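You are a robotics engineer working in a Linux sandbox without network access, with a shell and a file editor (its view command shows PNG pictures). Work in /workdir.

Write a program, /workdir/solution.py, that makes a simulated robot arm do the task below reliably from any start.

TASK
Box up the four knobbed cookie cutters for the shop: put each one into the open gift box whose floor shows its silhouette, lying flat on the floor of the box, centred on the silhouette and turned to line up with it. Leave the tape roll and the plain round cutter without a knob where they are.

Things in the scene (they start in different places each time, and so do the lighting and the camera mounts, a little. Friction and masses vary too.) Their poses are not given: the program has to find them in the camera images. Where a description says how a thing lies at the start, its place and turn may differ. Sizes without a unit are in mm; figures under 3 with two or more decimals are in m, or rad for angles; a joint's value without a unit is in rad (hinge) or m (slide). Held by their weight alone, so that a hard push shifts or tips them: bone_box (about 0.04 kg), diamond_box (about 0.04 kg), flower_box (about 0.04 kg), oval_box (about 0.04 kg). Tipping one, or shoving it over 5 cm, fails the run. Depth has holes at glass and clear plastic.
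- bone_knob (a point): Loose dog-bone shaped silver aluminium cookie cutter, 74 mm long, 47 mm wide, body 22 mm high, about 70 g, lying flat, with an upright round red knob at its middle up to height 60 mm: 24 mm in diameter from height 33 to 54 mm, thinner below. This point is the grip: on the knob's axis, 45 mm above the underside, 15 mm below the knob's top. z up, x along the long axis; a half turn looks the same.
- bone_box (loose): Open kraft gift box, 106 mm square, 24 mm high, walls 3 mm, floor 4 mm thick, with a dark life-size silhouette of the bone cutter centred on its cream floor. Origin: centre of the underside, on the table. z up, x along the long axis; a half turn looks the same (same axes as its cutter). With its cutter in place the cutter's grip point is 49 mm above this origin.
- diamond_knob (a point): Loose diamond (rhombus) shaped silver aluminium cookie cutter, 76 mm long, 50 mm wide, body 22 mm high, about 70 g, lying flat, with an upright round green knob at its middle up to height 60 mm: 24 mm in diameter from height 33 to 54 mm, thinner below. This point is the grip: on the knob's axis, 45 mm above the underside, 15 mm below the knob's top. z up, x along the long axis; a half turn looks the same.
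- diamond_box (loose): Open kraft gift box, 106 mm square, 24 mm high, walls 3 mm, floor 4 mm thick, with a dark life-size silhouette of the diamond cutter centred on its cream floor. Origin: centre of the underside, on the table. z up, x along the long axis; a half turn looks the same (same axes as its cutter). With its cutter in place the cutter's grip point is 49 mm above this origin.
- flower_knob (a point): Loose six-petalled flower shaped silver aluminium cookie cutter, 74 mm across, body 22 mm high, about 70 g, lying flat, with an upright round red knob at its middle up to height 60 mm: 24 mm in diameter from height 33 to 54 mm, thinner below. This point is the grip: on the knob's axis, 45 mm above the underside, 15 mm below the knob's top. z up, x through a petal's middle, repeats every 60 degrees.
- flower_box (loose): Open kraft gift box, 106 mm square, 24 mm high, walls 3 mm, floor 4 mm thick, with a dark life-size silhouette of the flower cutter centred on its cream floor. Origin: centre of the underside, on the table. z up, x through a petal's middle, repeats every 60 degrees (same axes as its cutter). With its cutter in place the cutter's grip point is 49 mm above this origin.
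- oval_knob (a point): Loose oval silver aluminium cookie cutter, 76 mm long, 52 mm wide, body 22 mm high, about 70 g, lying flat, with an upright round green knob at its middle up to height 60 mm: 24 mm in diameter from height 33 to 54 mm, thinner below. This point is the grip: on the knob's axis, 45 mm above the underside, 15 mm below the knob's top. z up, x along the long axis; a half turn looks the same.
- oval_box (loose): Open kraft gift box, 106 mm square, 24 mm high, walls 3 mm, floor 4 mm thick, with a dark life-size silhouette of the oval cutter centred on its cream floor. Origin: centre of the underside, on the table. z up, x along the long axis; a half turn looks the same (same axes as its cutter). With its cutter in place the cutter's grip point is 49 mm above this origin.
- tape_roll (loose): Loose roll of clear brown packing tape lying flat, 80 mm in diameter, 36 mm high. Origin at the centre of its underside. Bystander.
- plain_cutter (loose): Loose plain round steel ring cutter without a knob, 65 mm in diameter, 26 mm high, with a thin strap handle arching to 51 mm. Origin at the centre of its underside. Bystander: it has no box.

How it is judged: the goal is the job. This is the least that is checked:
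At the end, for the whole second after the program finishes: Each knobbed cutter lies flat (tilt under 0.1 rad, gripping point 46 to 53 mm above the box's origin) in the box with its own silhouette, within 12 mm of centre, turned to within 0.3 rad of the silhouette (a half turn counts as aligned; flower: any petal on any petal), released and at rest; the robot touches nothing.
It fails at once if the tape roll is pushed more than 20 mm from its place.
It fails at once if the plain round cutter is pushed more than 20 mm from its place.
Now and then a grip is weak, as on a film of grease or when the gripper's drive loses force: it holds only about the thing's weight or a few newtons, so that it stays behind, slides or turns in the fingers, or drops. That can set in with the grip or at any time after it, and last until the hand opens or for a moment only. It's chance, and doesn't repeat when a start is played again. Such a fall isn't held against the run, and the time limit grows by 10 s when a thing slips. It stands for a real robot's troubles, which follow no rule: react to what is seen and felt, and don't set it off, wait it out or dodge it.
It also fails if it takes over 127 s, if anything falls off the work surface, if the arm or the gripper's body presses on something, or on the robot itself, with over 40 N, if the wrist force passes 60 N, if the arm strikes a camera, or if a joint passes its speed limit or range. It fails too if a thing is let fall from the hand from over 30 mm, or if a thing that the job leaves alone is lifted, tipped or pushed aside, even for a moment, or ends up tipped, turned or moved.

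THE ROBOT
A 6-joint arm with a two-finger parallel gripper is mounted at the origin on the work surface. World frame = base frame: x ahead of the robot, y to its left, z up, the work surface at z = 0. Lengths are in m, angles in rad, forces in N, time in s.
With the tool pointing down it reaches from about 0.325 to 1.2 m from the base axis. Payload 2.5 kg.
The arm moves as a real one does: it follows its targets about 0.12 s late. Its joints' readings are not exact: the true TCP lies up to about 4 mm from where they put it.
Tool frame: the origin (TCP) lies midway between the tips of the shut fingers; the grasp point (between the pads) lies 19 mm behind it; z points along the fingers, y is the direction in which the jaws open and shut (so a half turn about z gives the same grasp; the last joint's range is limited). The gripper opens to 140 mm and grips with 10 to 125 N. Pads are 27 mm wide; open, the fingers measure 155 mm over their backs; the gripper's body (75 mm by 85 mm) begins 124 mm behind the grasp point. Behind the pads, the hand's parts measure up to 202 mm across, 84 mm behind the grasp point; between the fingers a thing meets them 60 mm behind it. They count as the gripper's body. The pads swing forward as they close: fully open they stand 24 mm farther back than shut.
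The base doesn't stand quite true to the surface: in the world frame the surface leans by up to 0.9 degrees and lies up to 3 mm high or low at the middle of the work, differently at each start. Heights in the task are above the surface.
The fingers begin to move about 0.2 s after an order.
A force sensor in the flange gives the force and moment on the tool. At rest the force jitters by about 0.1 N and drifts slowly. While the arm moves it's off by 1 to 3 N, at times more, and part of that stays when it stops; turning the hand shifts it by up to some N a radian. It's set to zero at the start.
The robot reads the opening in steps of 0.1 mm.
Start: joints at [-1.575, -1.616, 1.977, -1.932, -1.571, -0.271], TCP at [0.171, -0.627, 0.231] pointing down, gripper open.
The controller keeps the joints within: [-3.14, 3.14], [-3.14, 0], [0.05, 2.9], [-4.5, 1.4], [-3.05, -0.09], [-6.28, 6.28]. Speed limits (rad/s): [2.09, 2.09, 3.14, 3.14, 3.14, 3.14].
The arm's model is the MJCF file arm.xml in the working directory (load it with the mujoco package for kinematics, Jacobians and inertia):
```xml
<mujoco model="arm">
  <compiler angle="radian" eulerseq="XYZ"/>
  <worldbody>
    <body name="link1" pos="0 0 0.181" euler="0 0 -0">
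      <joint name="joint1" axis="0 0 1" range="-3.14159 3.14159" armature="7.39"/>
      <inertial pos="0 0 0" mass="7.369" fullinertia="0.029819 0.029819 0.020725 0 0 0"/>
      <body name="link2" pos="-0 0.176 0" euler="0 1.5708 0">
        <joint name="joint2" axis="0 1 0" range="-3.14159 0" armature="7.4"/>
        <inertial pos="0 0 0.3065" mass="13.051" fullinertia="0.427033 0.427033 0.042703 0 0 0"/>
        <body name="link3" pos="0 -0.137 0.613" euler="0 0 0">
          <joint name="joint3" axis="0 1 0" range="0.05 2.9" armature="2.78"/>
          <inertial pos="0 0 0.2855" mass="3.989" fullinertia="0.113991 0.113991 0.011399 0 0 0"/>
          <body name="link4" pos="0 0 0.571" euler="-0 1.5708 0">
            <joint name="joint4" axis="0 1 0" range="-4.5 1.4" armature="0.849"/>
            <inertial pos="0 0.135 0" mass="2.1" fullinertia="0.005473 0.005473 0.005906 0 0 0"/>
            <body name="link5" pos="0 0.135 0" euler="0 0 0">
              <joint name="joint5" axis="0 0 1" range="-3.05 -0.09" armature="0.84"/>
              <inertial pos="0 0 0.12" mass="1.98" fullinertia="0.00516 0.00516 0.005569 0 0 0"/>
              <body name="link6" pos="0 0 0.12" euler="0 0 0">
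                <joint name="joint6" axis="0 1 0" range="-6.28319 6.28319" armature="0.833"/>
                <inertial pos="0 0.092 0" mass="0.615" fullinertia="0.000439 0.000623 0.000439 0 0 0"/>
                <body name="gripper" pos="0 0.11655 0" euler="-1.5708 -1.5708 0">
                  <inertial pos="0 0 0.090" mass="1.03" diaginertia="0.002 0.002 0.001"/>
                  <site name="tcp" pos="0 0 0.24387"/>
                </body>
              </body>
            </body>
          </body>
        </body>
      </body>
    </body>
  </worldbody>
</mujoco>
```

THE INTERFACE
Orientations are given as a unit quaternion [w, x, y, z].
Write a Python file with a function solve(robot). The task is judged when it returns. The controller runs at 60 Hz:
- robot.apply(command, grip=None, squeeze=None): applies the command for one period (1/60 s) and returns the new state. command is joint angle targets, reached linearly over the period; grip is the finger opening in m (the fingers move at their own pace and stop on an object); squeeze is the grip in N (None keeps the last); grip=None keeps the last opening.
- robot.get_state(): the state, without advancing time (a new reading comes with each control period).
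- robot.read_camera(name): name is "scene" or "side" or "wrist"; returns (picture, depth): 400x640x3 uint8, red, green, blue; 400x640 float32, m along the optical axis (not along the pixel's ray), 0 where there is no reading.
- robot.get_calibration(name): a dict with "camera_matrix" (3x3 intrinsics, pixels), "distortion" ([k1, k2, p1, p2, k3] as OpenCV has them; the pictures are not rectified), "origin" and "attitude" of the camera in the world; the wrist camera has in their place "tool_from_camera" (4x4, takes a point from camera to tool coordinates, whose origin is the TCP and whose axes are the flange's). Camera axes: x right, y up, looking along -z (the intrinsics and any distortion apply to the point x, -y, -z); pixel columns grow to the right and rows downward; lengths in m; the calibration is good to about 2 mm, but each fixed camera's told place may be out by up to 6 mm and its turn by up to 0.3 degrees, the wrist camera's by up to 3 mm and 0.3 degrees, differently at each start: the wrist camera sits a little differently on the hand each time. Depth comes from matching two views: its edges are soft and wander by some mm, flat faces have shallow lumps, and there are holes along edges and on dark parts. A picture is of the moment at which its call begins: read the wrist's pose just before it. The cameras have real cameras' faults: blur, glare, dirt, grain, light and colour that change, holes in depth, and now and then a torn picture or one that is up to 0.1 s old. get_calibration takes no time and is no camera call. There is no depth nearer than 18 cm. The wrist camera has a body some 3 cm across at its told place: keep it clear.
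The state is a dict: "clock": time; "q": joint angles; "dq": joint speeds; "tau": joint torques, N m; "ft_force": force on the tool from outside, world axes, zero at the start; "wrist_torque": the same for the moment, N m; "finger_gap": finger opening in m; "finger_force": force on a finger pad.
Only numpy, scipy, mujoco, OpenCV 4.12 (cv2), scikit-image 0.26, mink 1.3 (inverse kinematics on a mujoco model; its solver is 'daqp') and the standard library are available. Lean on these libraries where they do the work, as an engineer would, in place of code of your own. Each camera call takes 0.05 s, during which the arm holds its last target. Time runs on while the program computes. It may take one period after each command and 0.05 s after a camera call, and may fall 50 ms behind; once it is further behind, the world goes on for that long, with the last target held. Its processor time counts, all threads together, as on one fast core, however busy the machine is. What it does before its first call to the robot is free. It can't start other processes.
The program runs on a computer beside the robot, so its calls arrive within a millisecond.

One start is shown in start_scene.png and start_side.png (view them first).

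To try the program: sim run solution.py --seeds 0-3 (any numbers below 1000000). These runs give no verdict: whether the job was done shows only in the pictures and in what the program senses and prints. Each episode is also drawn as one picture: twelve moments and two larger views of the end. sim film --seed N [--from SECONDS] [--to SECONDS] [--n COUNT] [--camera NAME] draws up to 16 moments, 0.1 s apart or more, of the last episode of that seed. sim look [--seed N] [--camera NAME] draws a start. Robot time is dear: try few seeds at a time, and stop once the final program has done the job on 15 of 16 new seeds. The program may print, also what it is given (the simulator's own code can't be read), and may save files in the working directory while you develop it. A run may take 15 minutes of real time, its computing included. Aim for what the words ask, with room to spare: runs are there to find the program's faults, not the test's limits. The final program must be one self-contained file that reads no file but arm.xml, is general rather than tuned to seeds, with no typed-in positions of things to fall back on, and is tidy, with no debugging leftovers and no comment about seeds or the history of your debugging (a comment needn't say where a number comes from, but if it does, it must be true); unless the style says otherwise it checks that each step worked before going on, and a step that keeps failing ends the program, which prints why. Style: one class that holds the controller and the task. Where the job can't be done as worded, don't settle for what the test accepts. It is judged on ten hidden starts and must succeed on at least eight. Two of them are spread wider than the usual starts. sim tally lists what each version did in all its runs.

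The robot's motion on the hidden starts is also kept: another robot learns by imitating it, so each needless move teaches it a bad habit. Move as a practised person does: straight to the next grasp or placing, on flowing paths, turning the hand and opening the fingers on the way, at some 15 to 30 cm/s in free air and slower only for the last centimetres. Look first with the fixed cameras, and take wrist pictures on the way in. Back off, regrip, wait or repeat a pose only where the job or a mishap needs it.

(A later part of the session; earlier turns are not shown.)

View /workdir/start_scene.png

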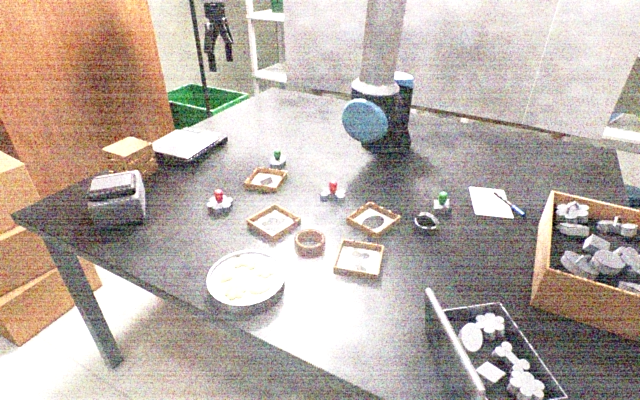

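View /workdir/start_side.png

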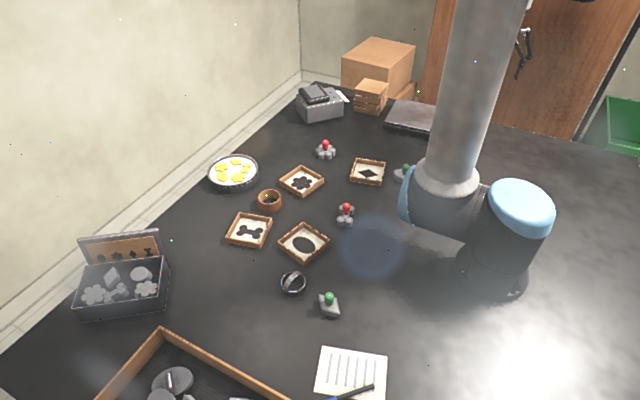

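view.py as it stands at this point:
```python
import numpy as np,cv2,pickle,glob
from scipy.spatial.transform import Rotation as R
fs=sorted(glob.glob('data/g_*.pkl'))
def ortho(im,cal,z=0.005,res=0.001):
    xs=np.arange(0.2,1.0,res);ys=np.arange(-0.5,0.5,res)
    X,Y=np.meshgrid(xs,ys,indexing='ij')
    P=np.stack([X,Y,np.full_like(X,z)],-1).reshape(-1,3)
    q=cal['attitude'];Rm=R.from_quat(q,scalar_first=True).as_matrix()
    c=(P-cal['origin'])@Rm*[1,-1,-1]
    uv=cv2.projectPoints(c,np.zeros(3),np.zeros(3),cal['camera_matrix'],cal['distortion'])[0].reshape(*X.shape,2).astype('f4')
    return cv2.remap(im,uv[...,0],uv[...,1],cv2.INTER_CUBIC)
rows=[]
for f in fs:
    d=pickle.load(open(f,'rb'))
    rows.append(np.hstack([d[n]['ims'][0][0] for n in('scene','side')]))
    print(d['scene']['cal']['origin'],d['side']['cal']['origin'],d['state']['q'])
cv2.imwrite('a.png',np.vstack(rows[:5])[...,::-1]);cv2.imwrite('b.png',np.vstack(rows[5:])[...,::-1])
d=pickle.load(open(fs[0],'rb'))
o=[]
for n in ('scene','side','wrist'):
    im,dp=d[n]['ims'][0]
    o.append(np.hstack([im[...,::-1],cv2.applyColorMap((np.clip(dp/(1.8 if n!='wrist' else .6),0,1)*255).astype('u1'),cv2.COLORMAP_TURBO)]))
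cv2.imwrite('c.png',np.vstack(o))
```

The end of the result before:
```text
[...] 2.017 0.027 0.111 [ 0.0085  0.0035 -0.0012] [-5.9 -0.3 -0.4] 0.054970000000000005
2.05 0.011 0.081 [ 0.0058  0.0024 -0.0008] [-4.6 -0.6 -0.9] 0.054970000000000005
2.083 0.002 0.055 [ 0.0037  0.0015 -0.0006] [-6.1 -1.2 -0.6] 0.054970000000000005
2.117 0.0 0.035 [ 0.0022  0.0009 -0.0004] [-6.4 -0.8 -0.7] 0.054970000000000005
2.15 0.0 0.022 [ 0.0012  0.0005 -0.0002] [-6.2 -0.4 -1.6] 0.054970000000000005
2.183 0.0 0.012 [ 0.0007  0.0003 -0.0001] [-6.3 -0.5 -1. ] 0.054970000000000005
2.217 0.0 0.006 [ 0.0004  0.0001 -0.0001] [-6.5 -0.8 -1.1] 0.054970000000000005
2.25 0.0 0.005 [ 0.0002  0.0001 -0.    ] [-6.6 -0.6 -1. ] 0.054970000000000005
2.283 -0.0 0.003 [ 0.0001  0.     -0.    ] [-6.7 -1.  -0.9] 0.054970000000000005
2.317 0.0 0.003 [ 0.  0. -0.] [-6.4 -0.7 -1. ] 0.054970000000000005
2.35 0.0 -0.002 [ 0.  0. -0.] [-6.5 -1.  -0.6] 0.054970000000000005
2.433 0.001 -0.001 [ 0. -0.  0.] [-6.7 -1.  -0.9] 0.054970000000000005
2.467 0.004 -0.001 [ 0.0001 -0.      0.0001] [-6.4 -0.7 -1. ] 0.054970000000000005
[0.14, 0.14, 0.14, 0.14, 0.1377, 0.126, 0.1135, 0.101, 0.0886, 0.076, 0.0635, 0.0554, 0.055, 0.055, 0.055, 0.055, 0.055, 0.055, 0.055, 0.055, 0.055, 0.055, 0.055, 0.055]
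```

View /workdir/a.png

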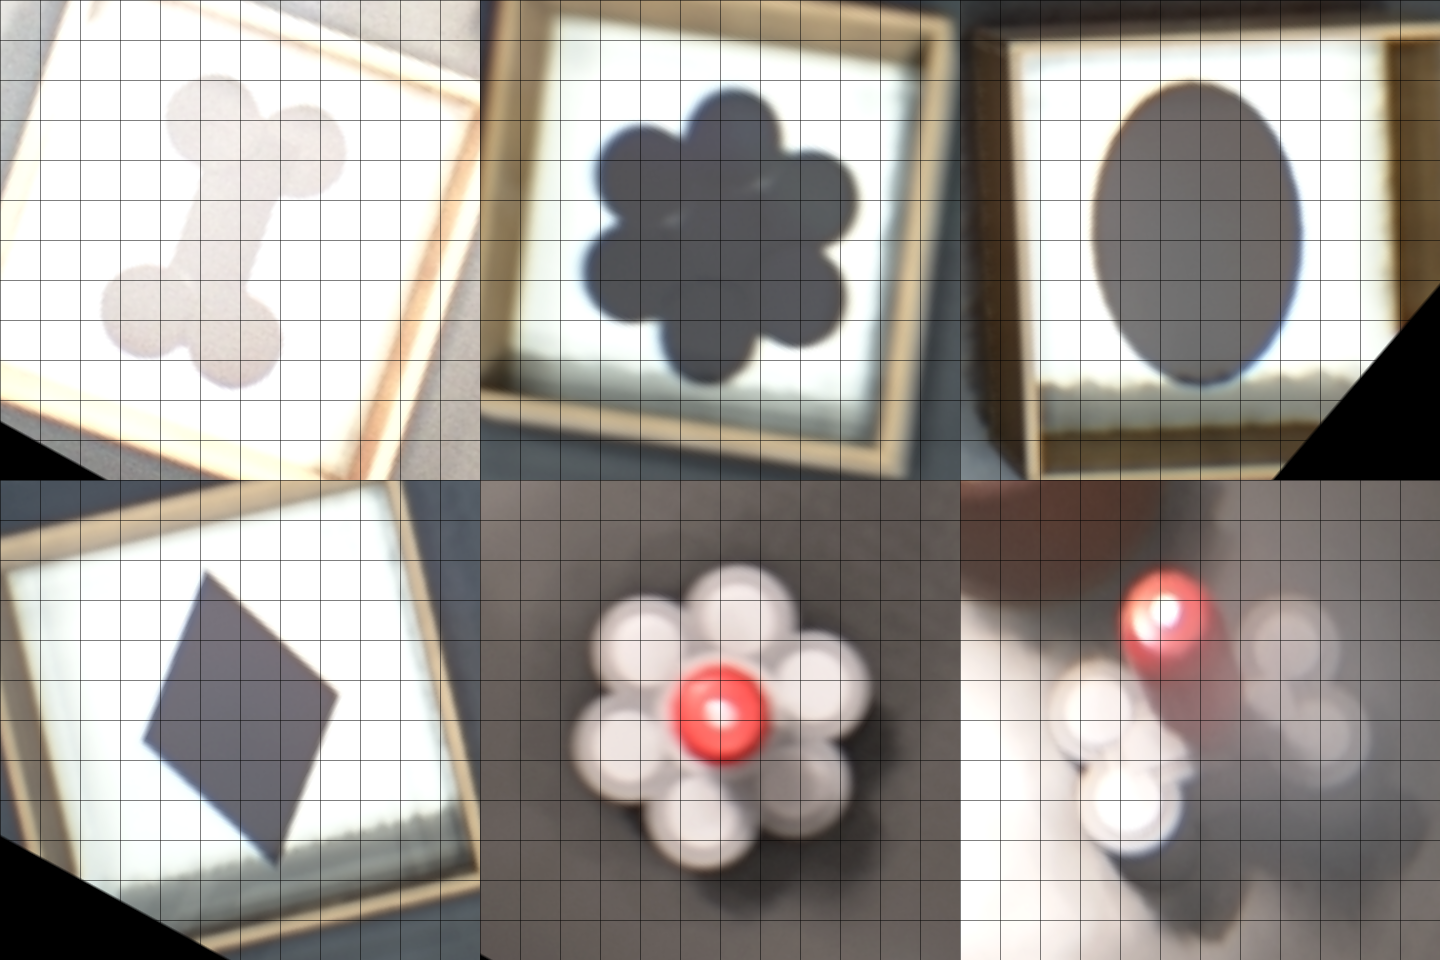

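```bash
cd /workdir; cat > vision.py <<'E'
"""Put four knobbed cookie cutters into the gift boxes that show their silhouettes.

The fixed cameras find the knobs and the boxes and read the silhouettes. The wrist camera measures
each cutter and box on the way in, the cutter in the fingers, and the result on the way out.
The hand's path is a sum of overlapping smooth strokes, so corrections blend into the motion.
"""
from types import SimpleNamespace

import cv2
import mink
import mujoco
import numpy as np
from scipy.optimize import linear_sum_assignment
from scipy.spatial.transform import Rotation

cv2.setNumThreads(1)

# The things (m, rad)
SHAPES = ("bone", "flower", "diamond", "oval")
SHAPES_OF = {"red": ("bone", "flower"), "green": ("diamond", "oval")}
PERIOD = {"bone": np.pi, "flower": np.pi / 3, "diamond": np.pi, "oval": np.pi}
BODY_TOP, KNOB_GRIP, KNOB_TOP = 0.022, 0.045, 0.060
BOX_WALL, BOX_RIM, BOX_FLOOR = 0.0515, 0.024, 0.004  # BOX_WALL: centre to the middle of a wall

# Vision
CELL = 0.0015  # cell of the flat patches on which outlines are matched
HALF = 30  # an outline's template reaches this many cells from its centre
FINGER_ROW = 218  # the fingers may hide the wrist picture from this row down


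# ---------------------------------------------------------------- geometry

def wrap(angle, period=2 * np.pi):
    return (angle + period / 2) % period - period / 2


def frame(position, yaw=0.0, axis=(0, 0, 1)):
    """The 4x4 pose that is turned by yaw about the vertical and then leant over to axis."""
    pose = np.eye(4)
    pose[:3, :3] = (Rotation.from_rotvec(lean_to(axis)) * Rotation.from_euler("z", yaw)).as_matrix()
    pose[:3, 3] = position
    return pose


def lean_to(axis):
    """The rotation vector that takes the vertical to the unit vector axis."""
    side = np.hypot(axis[0], axis[1])
    return np.array([-axis[1], axis[0], 0.0]) * np.arctan2(side, axis[2]) / max(side, 1e-12)


def yaw_of(pose):
    upright = Rotation.from_rotvec(-lean_to(pose[:3, 2])).apply(pose[:3, 0])
    return np.arctan2(upright[1], upright[0])


def tilt_of(pose):
    return np.arccos(np.clip(pose[2, 2], -1, 1))


def into(pose, points):
    """World points in the coordinates of pose."""
    return (points - pose[:3, 3]) @ pose[:3, :3]


def distance(a, b):
    return np.hypot(a[0] - b[0], a[1] - b[1])


def cells(half):
    steps = np.arange(-half, half + 1) * CELL
    return np.meshgrid(steps, steps, indexing="ij")


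def outline(shape, yaw):
    """A cutter's footprint as a square of cells: 1 inside, 0 outside, soft on the edge."""
    u, v = cells(HALF)
    x, y = u * np.cos(yaw) + v * np.sin(yaw), v * np.cos(yaw) - u * np.sin(yaw)
    if shape == "bone":
        lobes = np.hypot(abs(x) - 0.025, abs(y) - 0.0115) - 0.012
        outside = np.minimum(lobes, np.maximum(abs(x) - 0.027, abs(y) - 0.009))
    elif shape == "flower":
        r, a = np.hypot(x, y), wrap(np.arctan2(y, x), np.pi / 3)
        outside = np.minimum(np.hypot(r * np.cos(a) - 0.0245, r * np.sin(a)) - 0.0125, r - 0.022)
    elif shape == "diamond":
        outside = (abs(x) / 0.038 + abs(y) / 0.025 - 1) * 0.021
    else:
        outside = (np.hypot(x / 0.038, y / 0.026) - 1) * 0.031
    return np.clip(0.5 - outside / (1.5 * CELL), 0, 1).astype(np.float32)


YAWS = {s: np.arange(0, PERIOD[s] - 1e-6, np.pi / 60) for s in SHAPES}
OUTLINES = {s: np.array([outline(s, yaw).ravel() for yaw in YAWS[s]]) for s in SHAPES}
# Every shape, along either pair of a box's walls
SILHOUETTES = np.array([outline(s, yaw).ravel() for s in SHAPES for yaw in (0, np.pi / 2)])


# ---------------------------------------------------------------- vision

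def make_lens(calibration):
    rows, columns = np.mgrid[:400, :640].astype(np.float32)
    matrix, distortion = np.array(calibration["camera_matrix"]), np.array(calibration["distortion"])
    rays = cv2.undistortPoints(np.dstack([columns, rows]).reshape(-1, 1, 2), matrix, distortion)
    rays = np.dstack([rays.reshape(400, 640, 2), np.ones_like(rows)])
    return SimpleNamespace(matrix=matrix, distortion=distortion, rays=rays)


def make_view(picture, depth, lens, camera, on_wrist):
    """World points and heights above the table for a picture; None if it shows no table."""
    camera = camera @ np.diag([1.0, -1, -1, 1])
    points = cv2.transform(lens.rays * depth[..., None], camera[:3])
    sample = points[::5, ::5][depth[::5, ::5] > 0].astype(float)
    reach = np.hypot(sample[:, 0], sample[:, 1])
    sample = sample[(reach > 0.25) & (reach < 0.95) & (sample[:, 0] > 0) & (abs(sample[:, 2]) < 0.045)]
    if len(sample) < 200:
        return None
    basis = np.c_[sample[:, :2], np.ones(len(sample))]
    plane = np.array([0, 0, np.median(sample[:, 2])])
    for band in (0.012, 0.006, 0.004) + ((0.002, 0.0015) if on_wrist else ()):
        flat = abs(sample[:, 2] - basis @ plane) < band
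        plane = np.linalg.lstsq(basis[flat], sample[flat, 2], rcond=None)[0]
    height = cv2.transform(points, np.array([[-plane[0], -plane[1], 1, -plane[2]]]))
    hidden = np.zeros(depth.shape, bool)
    if on_wrist:
        hidden[FINGER_ROW:] = depth[FINGER_ROW:] == 0
    height[depth == 0] = np.nan
    points[depth == 0] = np.nan
    return SimpleNamespace(picture=picture, depth=depth, points=points, height=height, hidden=hidden,
                           plane=plane, camera=camera, lens=lens, on_wrist=on_wrist)


def table_z(plane, position):
    return plane @ [position[0], position[1], 1]


def project(view, points):
    local = into(view.camera, points.reshape(-1, 3))
    local[:, 2] = np.maximum(local[:, 2], 0.5 * np.hypot(local[:, 0], local[:, 1]) + 1e-3)
    pixels = cv2.projectPoints(local, np.zeros(3), np.zeros(3), view.lens.matrix, view.lens.distortion)[0]
    return pixels.reshape(points.shape[:-1] + (2,)).astype(np.float32)


def window(view, centre, radius):
    """The part of the picture that holds a ball about centre."""
    column, row = project(view, np.asarray(centre, float))
    size = 1.3 * radius * view.lens.matrix[0, 0] / max(into(view.camera, centre)[2], 0.1)
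    return tuple(slice(max(int(c - size), 0), max(int(c + size), 0)) for c in (row, column))


def patch_pixels(view, pose, z, half):
    """Where the cells of a square patch at height z in pose appear in the picture."""
    x, y = cells(half)
    return project(view, np.dstack([x, y, np.full_like(x, z)]) @ pose[:3, :3].T + pose[:3, 3])


def shifted(patch):
    """Every template-sized part of a patch, one to a row, and the offsets of their centres."""
    parts = np.lib.stride_tricks.sliding_window_view(patch, (2 * HALF + 1,) * 2)
    offsets = np.dstack(cells(len(parts) // 2)).reshape(-1, 2)
    return parts.reshape(len(offsets), -1), offsets


def tint(picture, colour):
    """How clearly each pixel is of a knob's colour; kraft, biscuit and grey come out near zero."""
    r, g, b = cv2.split(cv2.blur(picture.astype(np.float32), (3, 3)))
    excess = np.minimum(r - g, r - 2 * g + b) if colour == "red" else g - np.maximum(r, b)
    return excess / (np.maximum(r, g) + 15)


def find_knobs(view, colour, lowest=0.033):
    """Knob-sized blobs of a colour as (strength, middle of the surface seen), strongest first."""
    strength = tint(view.picture, colour)
    mask = (strength > 0.12) & (view.height > lowest) & (view.height < 0.11)
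    mask = cv2.morphologyEx(mask.astype(np.uint8), cv2.MORPH_CLOSE, np.ones((3, 3), np.uint8))
    _, labels, stats, _ = cv2.connectedComponentsWithStats(mask)
    knobs = []
    for label in np.flatnonzero(stats[1:, cv2.CC_STAT_AREA] >= 6) + 1:
        left, top, width, rows, _ = stats[label]
        part = np.s_[top:top + rows, left:left + width]
        blob = (labels[part] == label) & (view.depth[part] > 0)
        area = blob.sum() * (view.depth[part][blob].mean() / view.lens.matrix[0, 0]) ** 2
        centre = np.median(view.points[part][blob], axis=0).astype(float)
        if 0.8e-4 < area < 15e-4 and centre[0] > 0 and 0.28 < np.hypot(*centre[:2]) < 1.0:
            knobs.append((strength[part][blob].mean() * min(area / 4e-4, 1), centre))
    return sorted(knobs, key=lambda knob: -knob[0])


def find_boxes(view):
    """Square rims of a box's size, with nothing tall inside, as (strength, pose)."""
    cell, corner, size = 0.004, np.array([0.1, -0.7]), (225, 350)

    def footprint(low, high):
        xy = view.points[(view.height > low) & (view.height < high)][:, :2]
        edges = [corner[i] + cell * (np.arange(size[i] + 1) - 0.5) for i in (0, 1)]
        return (np.histogram2d(xy[:, 0], xy[:, 1], edges)[0] > 0).astype(np.uint8)

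    rims = cv2.dilate(footprint(0.010, 0.028), np.ones((3, 3), np.uint8)).astype(np.float32)
    raised = cv2.dilate(footprint(0.013, 0.2), np.ones((3, 3), np.uint8)).astype(np.float32)
    u, v = np.mgrid[-20:21, -20:21] * cell
    yaws = np.arange(-np.pi / 4, np.pi / 4, np.pi / 24)
    scores = []
    for yaw in yaws:
        r = np.maximum(abs(u * np.cos(yaw) + v * np.sin(yaw)), abs(v * np.cos(yaw) - u * np.sin(yaw)))
        wall, floor = abs(r - BOX_WALL) < 0.003, r < 0.036
        scores.append(cv2.filter2D(rims, -1, wall / wall.sum()) - 2 * cv2.filter2D(raised, -1, floor / floor.sum()))
    best, turn = np.max(scores, axis=0), np.argmax(scores, axis=0)
    boxes = []
    while best.max() > 0.5:
        i, j = np.unravel_index(best.argmax(), size)
        xy = corner + cell * np.array([i, j])
        boxes.append((float(best[i, j]), frame([*xy, table_z(view.plane, xy)], yaws[turn[i, j]])))
        cv2.circle(best, (int(j), int(i)), int(0.09 / cell), 0, -1)
    return boxes


def fit_rim(view, guess):
    """A box's pose from the walls seen near guess; None unless they fix it both ways."""
    part = window(view, guess[:3, 3], 0.09)
    height = view.height[part]
    points = view.points[part][(height > 0.012) & (height < 0.027)][:, :2].astype(float)
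    points = points[::len(points) // 1500 + 1]
    xy, yaw = guess[:2, 3].copy(), yaw_of(guess)
    for band in (0.018, 0.014, 0.010, 0.007, 0.007, 0.005, 0.005):
        turn = frame([0, 0, 0], yaw)[:2, :2]
        local = (points - xy) @ turn
        local = local[abs(abs(local).max(axis=1) - BOX_WALL) < band]
        if len(local) < 30:
            return None
        axis = abs(local).argmax(axis=1)
        normal = np.eye(2)[axis] * np.sign(local)
        along = local[:, 0] * normal[:, 1] - local[:, 1] * normal[:, 0]
        miss = (local * normal).sum(axis=1) - BOX_WALL
        weight = 1 - (miss / band) ** 2
        step = np.linalg.lstsq(np.c_[normal, along] * weight[:, None], miss * weight, rcond=1e-3)[0]
        xy, yaw = xy + turn @ step[:2], yaw + step[2]
    stretches = np.unique(np.c_[axis, normal.sum(axis=1), np.round(along / 0.01)], axis=0)[:, 0]
    if len(stretches) < 16 or min((stretches == 0).sum(), (stretches == 1).sum()) < 5:
        return None
    return frame([*xy, table_z(view.plane, xy)], yaw)


def read_silhouette(view, box):
    """Evidence for each shape (rows) lying along the box's x or y (columns)."""
    half = HALF + (2 if view.on_wrist else 4)
    pixels = patch_pixels(view, box, BOX_FLOOR, half)
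    grey = cv2.remap(view.picture, pixels, None, cv2.INTER_LINEAR).astype(np.float32).mean(axis=2)
    blocked = (view.hidden | (view.height > (0.012 if view.on_wrist else 0.035))).astype(np.float32)
    clear = cv2.remap(blocked, pixels, None, cv2.INTER_LINEAR, borderValue=1) == 0
    clear = cv2.erode(clear.astype(np.uint8), np.ones((5, 5), np.uint8)) > 0
    eye = into(box, view.camera[:3, 3])
    for axis, at in enumerate(cells(half)):
        at_rim = at + (eye[axis] - at) * (BOX_RIM - BOX_FLOOR) / (eye[2] - BOX_FLOOR)
        clear &= (abs(at) < 0.045) & (abs(at_rim) < 0.046)
    seen = clear.sum() / (2 * HALF) ** 2
    if seen < 0.3:
        return np.zeros((len(SHAPES), 2))
    dark, _ = shifted(np.where(clear, grey[clear].mean() - grey, 0).astype(np.float32))
    mask, _ = shifted(clear.astype(np.float32))
    count = mask.sum(axis=1, keepdims=True)
    ink, total = mask @ SILHOUETTES.T, dark.sum(axis=1, keepdims=True)
    spread = (mask @ SILHOUETTES.T ** 2 - ink ** 2 / count + 1) * \
             ((dark ** 2).sum(axis=1, keepdims=True) - total ** 2 / count + count)
    match = ((dark @ SILHOUETTES.T - ink * total / count) / np.sqrt(spread)).max(axis=0)
    return -seen * np.log(1 - np.clip(match, 0, 0.98) ** 2).reshape(-1, 2)


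def fit_cutter(view, guess, shapes, reach=8, depth_range=0.008):
    """Match outlines to the top face of the cutter near guess, up to reach cells aside.

    Gives the shape, the pose of the underside and the share of the outline seen; None if none fits.
    """
    local = into(guess, view.points[window(view, guess[:3, 3], 0.07)].reshape(-1, 3)[::2])
    radius = np.hypot(local[:, 0], local[:, 1])
    face = local[(radius > 0.014) & (radius < 0.036) & (abs(local[:, 2] - BODY_TOP) < depth_range)]
    if len(face) < 40:
        return None
    basis = np.c_[face[:, :2], np.ones(len(face))]
    plane = np.array([0, 0, np.median(face[:, 2])])
    for band in (0.004, 0.003, 0.002, 0.0015):
        flat = abs(face[:, 2] - basis @ plane) < band
        keep_level = np.diag([1e-5, 1e-5, 1e-9]) * max(flat.sum(), 1)
        plane = np.linalg.solve(basis[flat].T @ basis[flat] + keep_level, basis[flat].T @ face[flat, 2])
    normal = np.array([-plane[0], -plane[1], 1]) / np.hypot(1, np.hypot(plane[0], plane[1]))
    top = guess @ frame([0, 0, plane[2]], axis=normal)

    pixels = patch_pixels(view, top, 0.0, HALF + reach)
    above = into(top, cv2.remap(view.points, pixels, None, cv2.INTER_NEAREST, borderValue=(np.nan,) * 3))[..., 2]
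    # A cell is on the face (+1), looked past (-1), or hidden by something nearer (0).
    label = np.where(above < 0.005, np.clip((above + 0.004) / 0.002, -1, 1), 0).astype(np.float32)
    labels, offsets = shifted(label)
    best = None
    for shape in shapes:
        scores = labels @ OUTLINES[shape].T
        at, turn = np.unravel_index(scores.argmax(), scores.shape)
        if best is None or scores[at, turn] > best[0]:
            best = scores[at, turn], shape, at, turn
    score, shape, at, turn = best
    footprint = OUTLINES[shape][turn]
    known = abs(labels[at]) @ footprint
    spill = np.maximum(labels[at], 0) @ (1 - footprint)
    quality = (score - spill) / max(known, 1)
    if known < 0.08 * footprint.sum() or quality < 0.3:
        return None
    pose = top @ frame([*offsets[at], -BODY_TOP], YAWS[shape][turn])
    return SimpleNamespace(shape=shape, pose=pose, seen=known / footprint.sum(), quality=quality)
E
cat > t1.py <<'E'
from vision import *
import pickle,glob,time
np.set_printoptions(precision=3,suppress=True,linewidth=170)
import sys
for si,f in enumerate(sorted(glob.glob('data/g_*.pkl'))):
    d=pickle.load(open(f,'rb'));print('==',si)
    for n in ('scene','side'):
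        cal=d[n]['cal'];cam=np.eye(4);cam[:3,:3]=Rotation.from_quat(cal['attitude'],scalar_first=True).as_matrix();cam[:3,3]=cal['origin']
        L=make_lens(cal);t=time.process_time();v=make_view(*d[n]['ims'][0],L,cam,False)
        print(n,[(c,[(round(float(s),2),p[:2]) for s,p in find_knobs(v,c)]) for c in SHAPES_OF])
        for s,b in find_boxes(v):
            r=fit_rim(v,b)
            if r is None: print('   ',round(s,2),b[:2,3],'norim');continue
            e=read_silhouette(v,r);k=np.argsort(-e.ravel())
            print('   ',round(s,2),r[:2,3],round(yaw_of(r),2),SHAPES[k[0]//2],k[0]%2,e.ravel()[k[:2]],SHAPES[k[1]//2])
    print(time.process_time()-t)
E
OMP_NUM_THREADS=1 python t1.py
```

```text
== 0
scene [('red', [(0.42, array([0.545, 0.376])), (0.39, array([0.558, 0.08 ])), (0.18, array([0.276, 0.778])), (0.15, array([0.273, 0.586])), (0.11, array([0.273, 0.713])), (0.1, array([0.39 , 0.599])), (0.08, array([ 0.432, -0.704])), (0.08, array([ 0.498, -0.613])), (0.07, array([0.607, 0.686])), (0.07, array([0.609, 0.657])), (0.05, array([0.745, 0.548])), (0.05, array([ 0.674, -0.664])), (0.05, array([0.61 , 0.706])), (0.05, array([0.606, 0.563])), (0.04, array([ 0.515, -0.666])), (0.04, array([ 0.381, -0.712])), (0.04, array([0.274, 0.756])), (0.04, array([0.607, 0.599])), (0.03, array([0.328, 0.582])), (0.03, array([0.608, 0.604])), (0.03, array([ 0.67 , -0.693]))]), ('green', [(0.25, array([0.453, 0.408])), (0.24, array([ 0.516, -0.184]))])]
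    1.0 [ 0.632 -0.037] -0.32 bone 0 [1.418 0.236] oval
    0.99 [0.646 0.208] -0.35 flower 0 [1.453 0.606] oval
    0.98 [0.434 0.227] -0.23 oval 0 [1.708 0.702] diamond
    0.92 [ 0.558 -0.358] 0.16 diamond 0 [1.331 0.569] diamond
    0.63 [0.461 0.324] -0.32 bone 1 [ 0.004 -0.   ] bone
    0.55 [0.526 0.166] -0.29 bone 0 [ 0.015 -0.   ] bone
    0.53 [0.736 0.172] norim
    0.52 [ 0.533 -0.006] -0.02 bone 0 [ 0.01 -0.  ] bone
    0.52 [ 0.559 -0.567] 0.13 bone 1 [ 0. -0.] bone
    0.52 [0.616 0.109] -0.09 bone 0 [ 0.002 -0.   ] bone
side [('red', [(0.48, array([0.552, 0.086])), (0.41, array([0.536, 0.379])), (0.07, array([0.866, 0.464])), (0.05, array([0.599, 0.618])), (0.04, array([0.599, 0.688])), (0.04, array([0.834, 0.44 ])), (0.04, array([0.471, 0.631])), (0.03, array([0.843, 0.537]))]), ('green', [(0.34, array([ 0.514, -0.183])), (0.27, array([0.445, 0.412]))])]
    1.0 [0.436 0.226] -0.24 oval 0 [2.057 0.722] diamond
    1.0 [0.647 0.207] -0.33 flower 0 [1.701 0.767] oval
    0.98 [ 0.637 -0.04 ] -0.33 bone 0 [1.451 0.338] oval
    0.96 [ 0.563 -0.363] 0.23 diamond 0 [1.187 0.804] diamond
    0.62 [0.463 0.327] -0.19 bone 0 [-0. -0.] bone
    0.57 [0.543 0.002] -0.37 bone 0 [0.027 0.023] oval
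    0.52 [0.536 0.201] -0.24 bone 0 [ 0.005 -0.   ] bone
    0.51 [0.74 0.16] norim
    0.5 [0.614 0.111] -0.37 oval 1 [0.026 0.024] flower
0.212895477
== 1
scene [('red', [(0.57, array([0.537, 0.03 ])), (0.54, array([ 0.485, -0.15 ])), (0.17, array([ 0.875, -0.011])), (0.15, array([ 0.837, -0.174])), (0.14, array([0.775, 0.489])), (0.14, array([ 0.941, -0.058])), (0.14, array([0.829, 0.398])), (0.13, array([ 0.783, -0.109])), (0.11, array([ 0.501, -0.689])), (0.11, array([0.319, 0.582])), (0.05, array([ 0.452, -0.679])), (0.03, array([ 0.909, -0.164]))]), ('green', [(0.36, array([0.538, 0.379])), (0.35, array([ 0.453, -0.044]))])]
    1.0 [0.563 0.234] 0.0 flower 0 [1.936 0.849] oval
    1.0 [ 0.629 -0.201] 0.06 bone 0 [1.649 0.303] oval
    0.96 [0.423 0.078] -0.26 diamond 0 [1.548 0.643] diamond
    0.75 [ 0.359 -0.421] 0.28 oval 0 [1.323 0.793] diamond
    0.53 [ 0.528 -0.209] -0.01 oval 1 [0.051 0.035] flower
    0.52 [ 0.598 -0.305] 0.03 bone 1 [0.137 0.13 ] oval
    0.51 [ 0.788 -0.7  ] norim
side [('red', [(0.5, array([ 0.479, -0.144])), (0.48, array([0.527, 0.031])), (0.15, array([0.732, 0.414])), (0.14, array([0.834, 0.493])), (0.08, array([0.892, 0.441])), (0.08, array([0.598, 0.606])), (0.08, array([0.851, 0.449])), (0.08, array([0.804, 0.427])), (0.06, array([0.697, 0.509])), (0.06, array([0.779, 0.397])), (0.06, array([0.491, 0.651])), (0.06, array([0.475, 0.633])), (0.05, array([0.785, 0.5  ])), (0.05, array([0.855, 0.424])), (0.04, array([0.746, 0.464])), (0.03, array([0.805, 0.537])), (0.03, array([0.816, 0.411]))]), ('green', [(0.32, array([ 0.448, -0.039])), (0.28, array([0.53 , 0.381]))])]
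    1.0 [0.567 0.233] 0.02 flower 0 [1.754 0.719] oval
    0.93 [ 0.631 -0.206] 0.05 bone 0 [1.235 0.317] oval
    0.93 [0.425 0.077] -0.25 diamond 0 [1.781 0.633] diamond
    0.6 [ 0.996 -0.12 ] norim
    0.53 [0.728 0.586] 0.39 bone 1 [ 0. -0.] bone
0.179475724
== 2
scene [('red', [(0.38, array([ 0.589, -0.24 ])), (0.36, array([0.656, 0.169]))]), ('green', [(0.22, array([0.438, 0.059])), (0.22, array([ 0.382, -0.29 ]))])]
    1.0 [ 0.607 -0.061] 0.04 flower 0 [1.48  0.672] oval
    0.94 [0.375 0.195] 0.01 diamond 0 [1.343 0.511] oval
    0.92 [0.558 0.309] -0.05 oval 0 [1.933 0.606] diamond
    0.91 [ 0.503 -0.358] 0.32 bone 0 [1.192 0.224] oval
    0.55 [0.661 0.348] -0.38 bone 0 [0.014 0.   ] oval
side [('red', [(0.61, array([ 0.589, -0.249])), (0.47, array([0.653, 0.162])), (0.15, array([0.879, 0.452])), (0.11, array([0.854, 0.416])), (0.08, array([0.832, 0.381])), (0.07, array([0.604, 0.562])), (0.03, array([0.605, 0.698]))]), ('green', [(0.37, array([ 0.379, -0.298])), (0.33, array([0.433, 0.053]))])]
    1.0 [0.384 0.193] -0.06 diamond 0 [2.594 0.693] diamond
    1.0 [0.562 0.305] -0.06 oval 0 [2.567 0.623] flower
    1.0 [ 0.614 -0.07 ] 0.02 flower 0 [1.807 0.81 ] oval
    0.88 [ 0.504 -0.371] 0.36 bone 0 [1.569 0.476] oval
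    0.53 [0.457 0.323] 0.09 bone 0 [-0. -0.] bone
0.15077173900000007
== 3
scene [('red', [(0.57, array([0.485, 0.266])), (0.54, array([ 0.472, -0.154])), (0.18, array([0.71 , 0.577])), (0.14, array([0.515, 0.6  ])), (0.12, array([0.768, 0.582])), (0.12, array([0.443, 0.643])), (0.09, array([0.328, 0.585])), (0.06, array([0.741, 0.62 ])), (0.04, array([0.915, 0.068])), (0.03, array([0.755, 0.545])), (0.03, array([0.393, 0.607])), (0.03, array([0.793, 0.422]))]), ('green', [(0.35, array([ 0.502, -0.294])), (0.33, array([0.674, 0.124]))])]
    0.99 [0.598 0.007] -0.3 bone 0 [1.644 0.313] oval
    0.97 [0.632 0.343] -0.25 flower 0 [2.081 0.715] oval
    0.96 [0.466 0.058] -0.3 diamond 0 [1.456 0.591] diamond
    0.9 [ 0.516 -0.441] 0.05 oval 0 [1.548 0.722] diamond
    0.65 [0.66  0.685] -0.01 bone 0 [-0. -0.] bone
    0.55 [ 0.508 -0.08 ] norim
    0.55 [ 0.415 -0.477] 0.02 bone 1 [ 0.003 -0.   ] bone
    0.54 [0.708 0.032] norim
side [('red', [(0.5, array([ 0.476, -0.152])), (0.42, array([0.487, 0.272])), (0.17, array([0.849, 0.529])), (0.14, array([ 0.36 , -0.615])), (0.09, array([0.808, 0.458])), (0.06, array([0.83 , 0.491])), (0.05, array([0.68 , 0.509])), (0.05, array([0.797, 0.577])), (0.04, array([0.795, 0.482])), (0.04, array([ 0.393, -0.56 ])), (0.04, array([0.612, 0.583])), (0.03, array([0.68 , 0.531])), (0.03, array([ 0.853, -0.443])), (0.03, array([0.749, 0.486])), (0.03, array([0.493, 0.629]))]), ('green', [(0.31, array([ 0.512, -0.299])), (0.27, array([0.676, 0.123]))])]
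    1.0 [0.479 0.057] -0.28 diamond 0 [1.486 0.631] diamond
    1.0 [0.646 0.342] -0.28 flower 0 [1.756 0.816] oval
    0.99 [0.612 0.003] -0.29 bone 0 [1.394 0.355] oval
    0.89 [ 0.536 -0.442] 0.05 oval 0 [1.573 0.893] diamond
    0.62 [0.728 0.696] norim
    0.57 [ 0.437 -0.481] 0.17 bone 0 [-0. -0.] bone
    0.56 [ 0.996 -0.052] norim
    0.53 [0.728 0.017] -0.28 diamond 0 [0.002 0.002] flower
    0.52 [ 0.58  -0.556] norim
0.1638951230000001
== 4
scene [('red', [(0.52, array([ 0.576, -0.253])), (0.37, array([0.358, 0.344])), (0.11, array([0.28 , 0.792])), (0.07, array([0.285, 0.579])), (0.04, array([ 0.684, -0.609])), (0.03, array([ 0.661, -0.742]))]), ('green', [(0.16, array([0.646, 0.078])), (0.14, array([0.508, 0.382]))])]
    1.0 [0.634 0.192] -0.02 bone 1 [0.049 0.048] oval
    1.0 [ 0.674 -0.107] -0.07 oval 0 [1.47  0.578] flower
    0.99 [0.418 0.081] -0.22 diamond 0 [1.185 0.501] diamond
    0.86 [ 0.466 -0.429] -0.26 bone 0 [0.947 0.339] oval
side [('red', [(0.52, array([ 0.572, -0.261])), (0.37, array([0.348, 0.345])), (0.25, array([0.492, 0.58 ])), (0.24, array([0.521, 0.564])), (0.2, array([0.567, 0.659])), (0.2, array([0.806, 0.581])), (0.19, array([0.852, 0.473])), (0.17, array([ 0.457, -0.54 ])), (0.15, array([0.758, 0.392])), (0.15, array([ 0.634, -0.618])), (0.15, array([ 0.581, -0.646])), (0.15, array([ 0.5  , -0.688])), (0.15, array([ 0.442, -0.638])), (0.14, array([0.748, 0.554])), (0.12, array([ 0.773, -0.492])), (0.12, array([ 0.63, -0.61])), (0.12, array([ 0.409, -0.573])), (0.11, array([ 0.798, -0.454])), (0.1, array([0.599, 0.677])), (0.09, array([ 0.392, -0.703])), (0.08, array([0.598, 0.645])), (0.07, array([0.404, 0.581])), (0.07, array([0.788, 0.412])), (0.07, array([0.766, 0.491])), (0.07, array([ 0.657, -0.696])), (0.07, array([0.599, 0.626])), (0.06, array([ 0.444, -0.708])), (0.06, array([0.783, 0.512])), (0.06, array([ 0.465, -0.562])), (0.06, array([ 0.662, -0.616])), (0.05, array([0.817, 0.426])), (0.05, array([ 0.832, -0.433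])), (0.05, array([ 0.594, -0.613])), (0.04, array([0.843, 0.443])), (0.04, array([0.878, 0.455])), (0.04, array([0.863, 0.454])), (0.04, array([0.556, 0.601])), (0.03, array([ 0.741, -0.545])), (0.03, array([0.847, 0.44 ]))]), ('green', [(0.27, array([0.495, 0.382])), (0.23, array([0.637, 0.072]))])]
    1.0 [0.418 0.076] -0.24 diamond 0 [1.752 0.544] diamond
    1.0 [0.635 0.19 ] -0.02 flower 0 [2.01  0.757] oval
    0.92 [ 0.676 -0.113] -0.11 oval 0 [1.686 0.757] flower
    0.91 [ 0.466 -0.441] -0.28 bone 0 [1.191 0.347] oval
    0.56 [ 0.363 -0.492] -0.06 bone 1 [0.005 0.001] oval
    0.54 [0.718 0.099] 0.33 bone 0 [-0. -0.] bone
    0.54 [0.716 0.598] 0.47 bone 1 [ 0.025 -0.   ] bone
0.19328996099999962
== 5
scene [('red', [(0.56, array([0.619, 0.099])), (0.48, array([ 0.541, -0.204])), (0.2, array([0.786, 0.507])), (0.2, array([0.738, 0.396])), (0.14, array([0.337, 0.722])), (0.13, array([ 0.414, -0.615])), (0.11, array([0.73 , 0.423])), (0.11, array([0.612, 0.719])), (0.1, array([ 0.403, -0.551])), (0.09, array([0.844, 0.523])), (0.09, array([0.286, 0.578])), (0.08, array([ 0.83 , -0.441])), (0.07, array([0.718, 0.477])), (0.05, array([0.446, 0.638])), (0.05, array([ 0.863, -0.488])), (0.05, array([ 0.828, -0.421])), (0.05, array([0.83 , 0.474])), (0.05, array([ 0.848, -0.458])), (0.04, array([0.535, 0.591])), (0.04, array([0.883, 0.402])), (0.04, array([0.276, 0.682])), (0.04, array([0.489, 0.739])), (0.04, array([0.728, 0.442])), (0.04, array([0.278, 0.592]))]), ('green', [(0.39, array([ 0.572, -0.076])), (0.35, array([0.524, 0.184]))])]
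    0.98 [ 0.544 -0.413] -0.16 flower 0 [1.226 0.871] oval
    0.98 [ 0.672 -0.191] -0.32 diamond 0 [1.41  0.638] diamond
    0.88 [0.393 0.234] 0.24 oval 0 [1.704 0.781] diamond
    0.55 [0.622 0.449] -0.08 bone 1 [ 0.005 -0.   ] bone
    0.51 [ 0.682 -0.089] -0.22 flower 0 [0.039 0.025] bone
    0.51 [ 0.58  -0.545] -0.67 bone 1 [ 0.003 -0.   ] bone
side [('red', [(0.36, array([ 0.537, -0.205])), (0.35, array([0.609, 0.103])), (0.17, array([0.878, 0.406])), (0.15, array([0.781, 0.387])), (0.05, array([0.812, 0.523])), (0.04, array([ 0.481, -0.561])), (0.03, array([0.512, 0.592]))]), ('green', [(0.2, array([0.514, 0.191])), (0.16, array([ 0.56 , -0.076]))])]
    1.0 [0.391 0.236] 0.21 oval 0 [1.317 0.928] diamond
    1.0 [0.629 0.348] -0.13 bone 0 [1.274 0.386] oval
    0.96 [ 0.672 -0.191] -0.31 diamond 0 [0.712 0.492] diamond
    0.82 [ 0.547 -0.415] -0.08 flower 0 [0.844 0.833] diamond
0.16929720500000034
== 6
scene [('red', [(0.55, array([0.596, 0.09 ])), (0.54, array([0.562, 0.412]))]), ('green', [(0.32, array([ 0.472, -0.145])), (0.32, array([0.561, 0.288]))])]
    1.0 [0.708 0.128] 0.02 oval 0 [2.311 0.651] diamond
    0.99 [ 0.608 -0.114] 0.27 diamond 0 [1.659 0.619] diamond
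    0.99 [0.457 0.125] -0.15 bone 0 [1.504 0.318] oval
    0.98 [ 0.486 -0.287] -0.22 flower 0 [1.374 1.038] oval
    0.57 [ 0.513 -0.188] -0.08 flower 0 [0.103 0.084] flower
    0.55 [ 0.585 -0.225] 0.15 bone 1 [0.002 0.   ] bone
    0.53 [ 0.564 -0.559] 0.12 bone 0 [ 0.006 -0.   ] bone
side [('red', [(0.38, array([0.588, 0.089])), (0.36, array([0.549, 0.416])), (0.13, array([0.595, 0.638])), (0.08, array([0.594, 0.67 ]))]), ('green', [(0.34, array([ 0.471, -0.145])), (0.2, array([0.55 , 0.292])), (0.06, array([ 0.71 , -0.546]))])]
    1.0 [0.459 0.123] -0.2 bone 0 [1.458 0.325] oval
    1.0 [0.708 0.129] 0.06 oval 0 [1.209 0.733] diamond
    0.98 [ 0.488 -0.289] -0.1 flower 0 [1.16  0.908] oval
    0.82 [ 0.611 -0.112] 0.27 diamond 0 [0.962 0.668] diamond
    0.53 [ 0.587 -0.221] 0.0 bone 1 [ 0.019 -0.   ] bone
    0.52 [0.532 0.488] norim
    0.52 [ 0.627 -0.553] -0.01 bone 1 [0.054 0.002] oval
    0.51 [0.733 0.577] 0.28 bone 1 [ 0.003 -0.   ] bone
0.196706936
== 7
scene [('red', [(0.38, array([0.6  , 0.113])), (0.3, array([0.51 , 0.278])), (0.11, array([ 0.398, -0.657])), (0.09, array([ 0.513, -0.562]))]), ('green', [(0.31, array([ 0.674, -0.177])), (0.27, array([ 0.468, -0.126]))])]
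    0.99 [ 0.541 -0.021] -0.09 bone 0 [1.515 0.263] oval
    0.98 [ 0.682 -0.014] -0.12 diamond 0 [1.808 0.499] diamond
    0.86 [0.627 0.333] 0.18 bone 0 [-0. -0.] bone
    0.81 [ 0.49  -0.373] 0.21 oval 0 [0.921 0.691] diamond
    0.59 [ 0.464 -0.484] norim
    0.58 [ 0.736 -0.696] norim
    0.57 [0.671 0.086] 0.02 bone 0 [-0. -0.] bone
    0.51 [ 0.535 -0.126] 0.13 bone 0 [0.097 0.025] oval
    0.5 [ 0.668 -0.112] norim
    0.5 [ 0.572 -0.565] 0.11 bone 0 [ 0. -0.] bone
side [('red', [(0.58, array([0.497, 0.282])), (0.55, array([0.585, 0.115])), (0.21, array([0.554, 0.568])), (0.17, array([0.425, 0.569])), (0.15, array([0.751, 0.54 ])), (0.14, array([0.804, 0.583])), (0.13, array([0.746, 0.409])), (0.12, array([0.601, 0.603])), (0.12, array([0.673, 0.467])), (0.09, array([0.796, 0.385])), (0.08, array([0.686, 0.443])), (0.08, array([ 0.469, -0.535])), (0.08, array([0.695, 0.486])), (0.06, array([0.854, 0.441])), (0.05, array([0.603, 0.664])), (0.05, array([0.777, 0.473])), (0.03, array([0.779, 0.359])), (0.03, array([0.711, 0.503]))]), ('green', [(0.41, array([ 0.662, -0.177])), (0.38, array([ 0.458, -0.121]))])]
    1.0 [0.629 0.336] 0.24 flower 0 [2.081 0.725] oval
    0.99 [ 0.678 -0.013] -0.08 diamond 0 [1.498 0.555] diamond
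    0.98 [ 0.54  -0.022] -0.09 bone 0 [1.569 0.213] oval
    0.64 [ 0.484 -0.376] norim
    0.58 [ 0.642 -0.114] -0.06 flower 1 [0.083 0.074] oval
    0.53 [ 0.779 -0.034] -0.28 flower 0 [0.03  0.024] flower
    0.53 [ 0.538 -0.124] 0.01 bone 0 [0.044 0.034] oval
0.16030949700000008
== 8
scene [('red', [(0.52, array([ 0.416, -0.134])), (0.5, array([ 0.594, -0.209])), (0.11, array([0.3  , 0.583])), (0.04, array([0.546, 0.604])), (0.04, array([0.29 , 0.709])), (0.03, array([ 0.512, -0.578]))]), ('green', [(0.32, array([0.414, 0.288])), (0.3, array([0.562, 0.037]))])]
    1.0 [ 0.472 -0.383] -0.01 oval 0 [1.029 0.568] diamond
    1.0 [ 0.676 -0.021] -0.08 bone 0 [-0. -0.] bone
    0.95 [0.555 0.193] -0.16 flower 0 [1.443 0.644] oval
    0.89 [0.437 0.031] 0.18 bone 0 [1.155 0.258] oval
    0.69 [ 0.455 -0.484] 0.02 bone 1 [ 0.01 -0.  ] bone
    0.52 [ 0.571 -0.038] 0.32 flower 1 [0.015 0.009] oval
side [('red', [(0.48, array([ 0.584, -0.216])), (0.43, array([ 0.403, -0.14 ])), (0.03, array([ 0.311, -0.191]))]), ('green', [(0.28, array([0.545, 0.03 ])), (0.27, array([0.4  , 0.288]))])]
    1.0 [ 0.469 -0.387] 0.01 oval 0 [1.7 0.9] flower
    1.0 [0.549 0.186] -0.19 flower 0 [1.903 0.743] oval
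    0.96 [0.43  0.024] 0.22 bone 0 [2.    0.338] oval
    0.84 [ 0.668 -0.026] -0.07 diamond 0 [1.381 0.639] diamond
    0.59 [ 0.459 -0.487] -0.03 bone 0 [-0. -0.] bone
    0.53 [ 0.449 -0.078] 0.22 bone 1 [ 0. -0.] bone
0.1499643389999994
== 9
scene [('red', [(0.54, array([ 0.652, -0.24 ])), (0.53, array([0.552, 0.098])), (0.15, array([0.276, 0.598])), (0.09, array([0.514, 0.688])), (0.07, array([0.527, 0.609])), (0.07, array([0.333, 0.586])), (0.06, array([0.794, 0.505])), (0.05, array([ 0.517, -0.661])), (0.04, array([0.389, 0.639])), (0.03, array([0.275, 0.715])), (0.03, array([0.335, 0.736])), (0.03, array([0.397, 0.611]))]), ('green', [(0.36, array([ 0.423, -0.093])), (0.24, array([0.47, 0.38]))])]
    1.0 [ 0.392 -0.328] 0.19 bone 0 [1.038 0.211] oval
    1.0 [ 0.652 -0.076] 0.28 diamond 0 [1.674 0.604] diamond
    0.99 [0.628 0.198] -0.28 flower 0 [1.676 0.71 ] oval
    0.96 [0.405 0.137] 0.22 oval 0 [1.789 0.865] diamond
    0.62 [0.509 0.159] 0.05 bone 0 [0.023 0.014] oval
    0.51 [ 0.562 -0.567] 0.1 bone 0 [-0. -0.] bone
    0.5 [ 0.677 -0.175] 0.37 bone 0 [-0. -0.] bone
side [('red', [(0.49, array([ 0.653, -0.237])), (0.44, array([0.55 , 0.102])), (0.12, array([0.871, 0.45 ])), (0.06, array([0.847, 0.418])), (0.05, array([0.825, 0.384]))]), ('green', [(0.29, array([ 0.427, -0.089])), (0.25, array([0.463, 0.388]))])]
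    1.0 [0.634 0.2  ] -0.28 flower 0 [1.808 0.796] oval
    0.99 [0.413 0.139] 0.21 oval 0 [1.926 0.785] flower
    0.96 [ 0.656 -0.071] 0.3 diamond 0 [1.339 0.788] diamond
    0.78 [ 0.398 -0.325] 0.26 bone 0 [1.345 0.419] oval
    0.53 [0.516 0.163] 0.35 oval 0 [0.024 0.019] flower
    0.51 [ 0.679 -0.173] 0.31 diamond 0 [0.037 0.027] diamond
    0.51 [ 0.363 -0.122] 0.11 bone 1 [0.003 0.001] flower
0.16002943899999966
```

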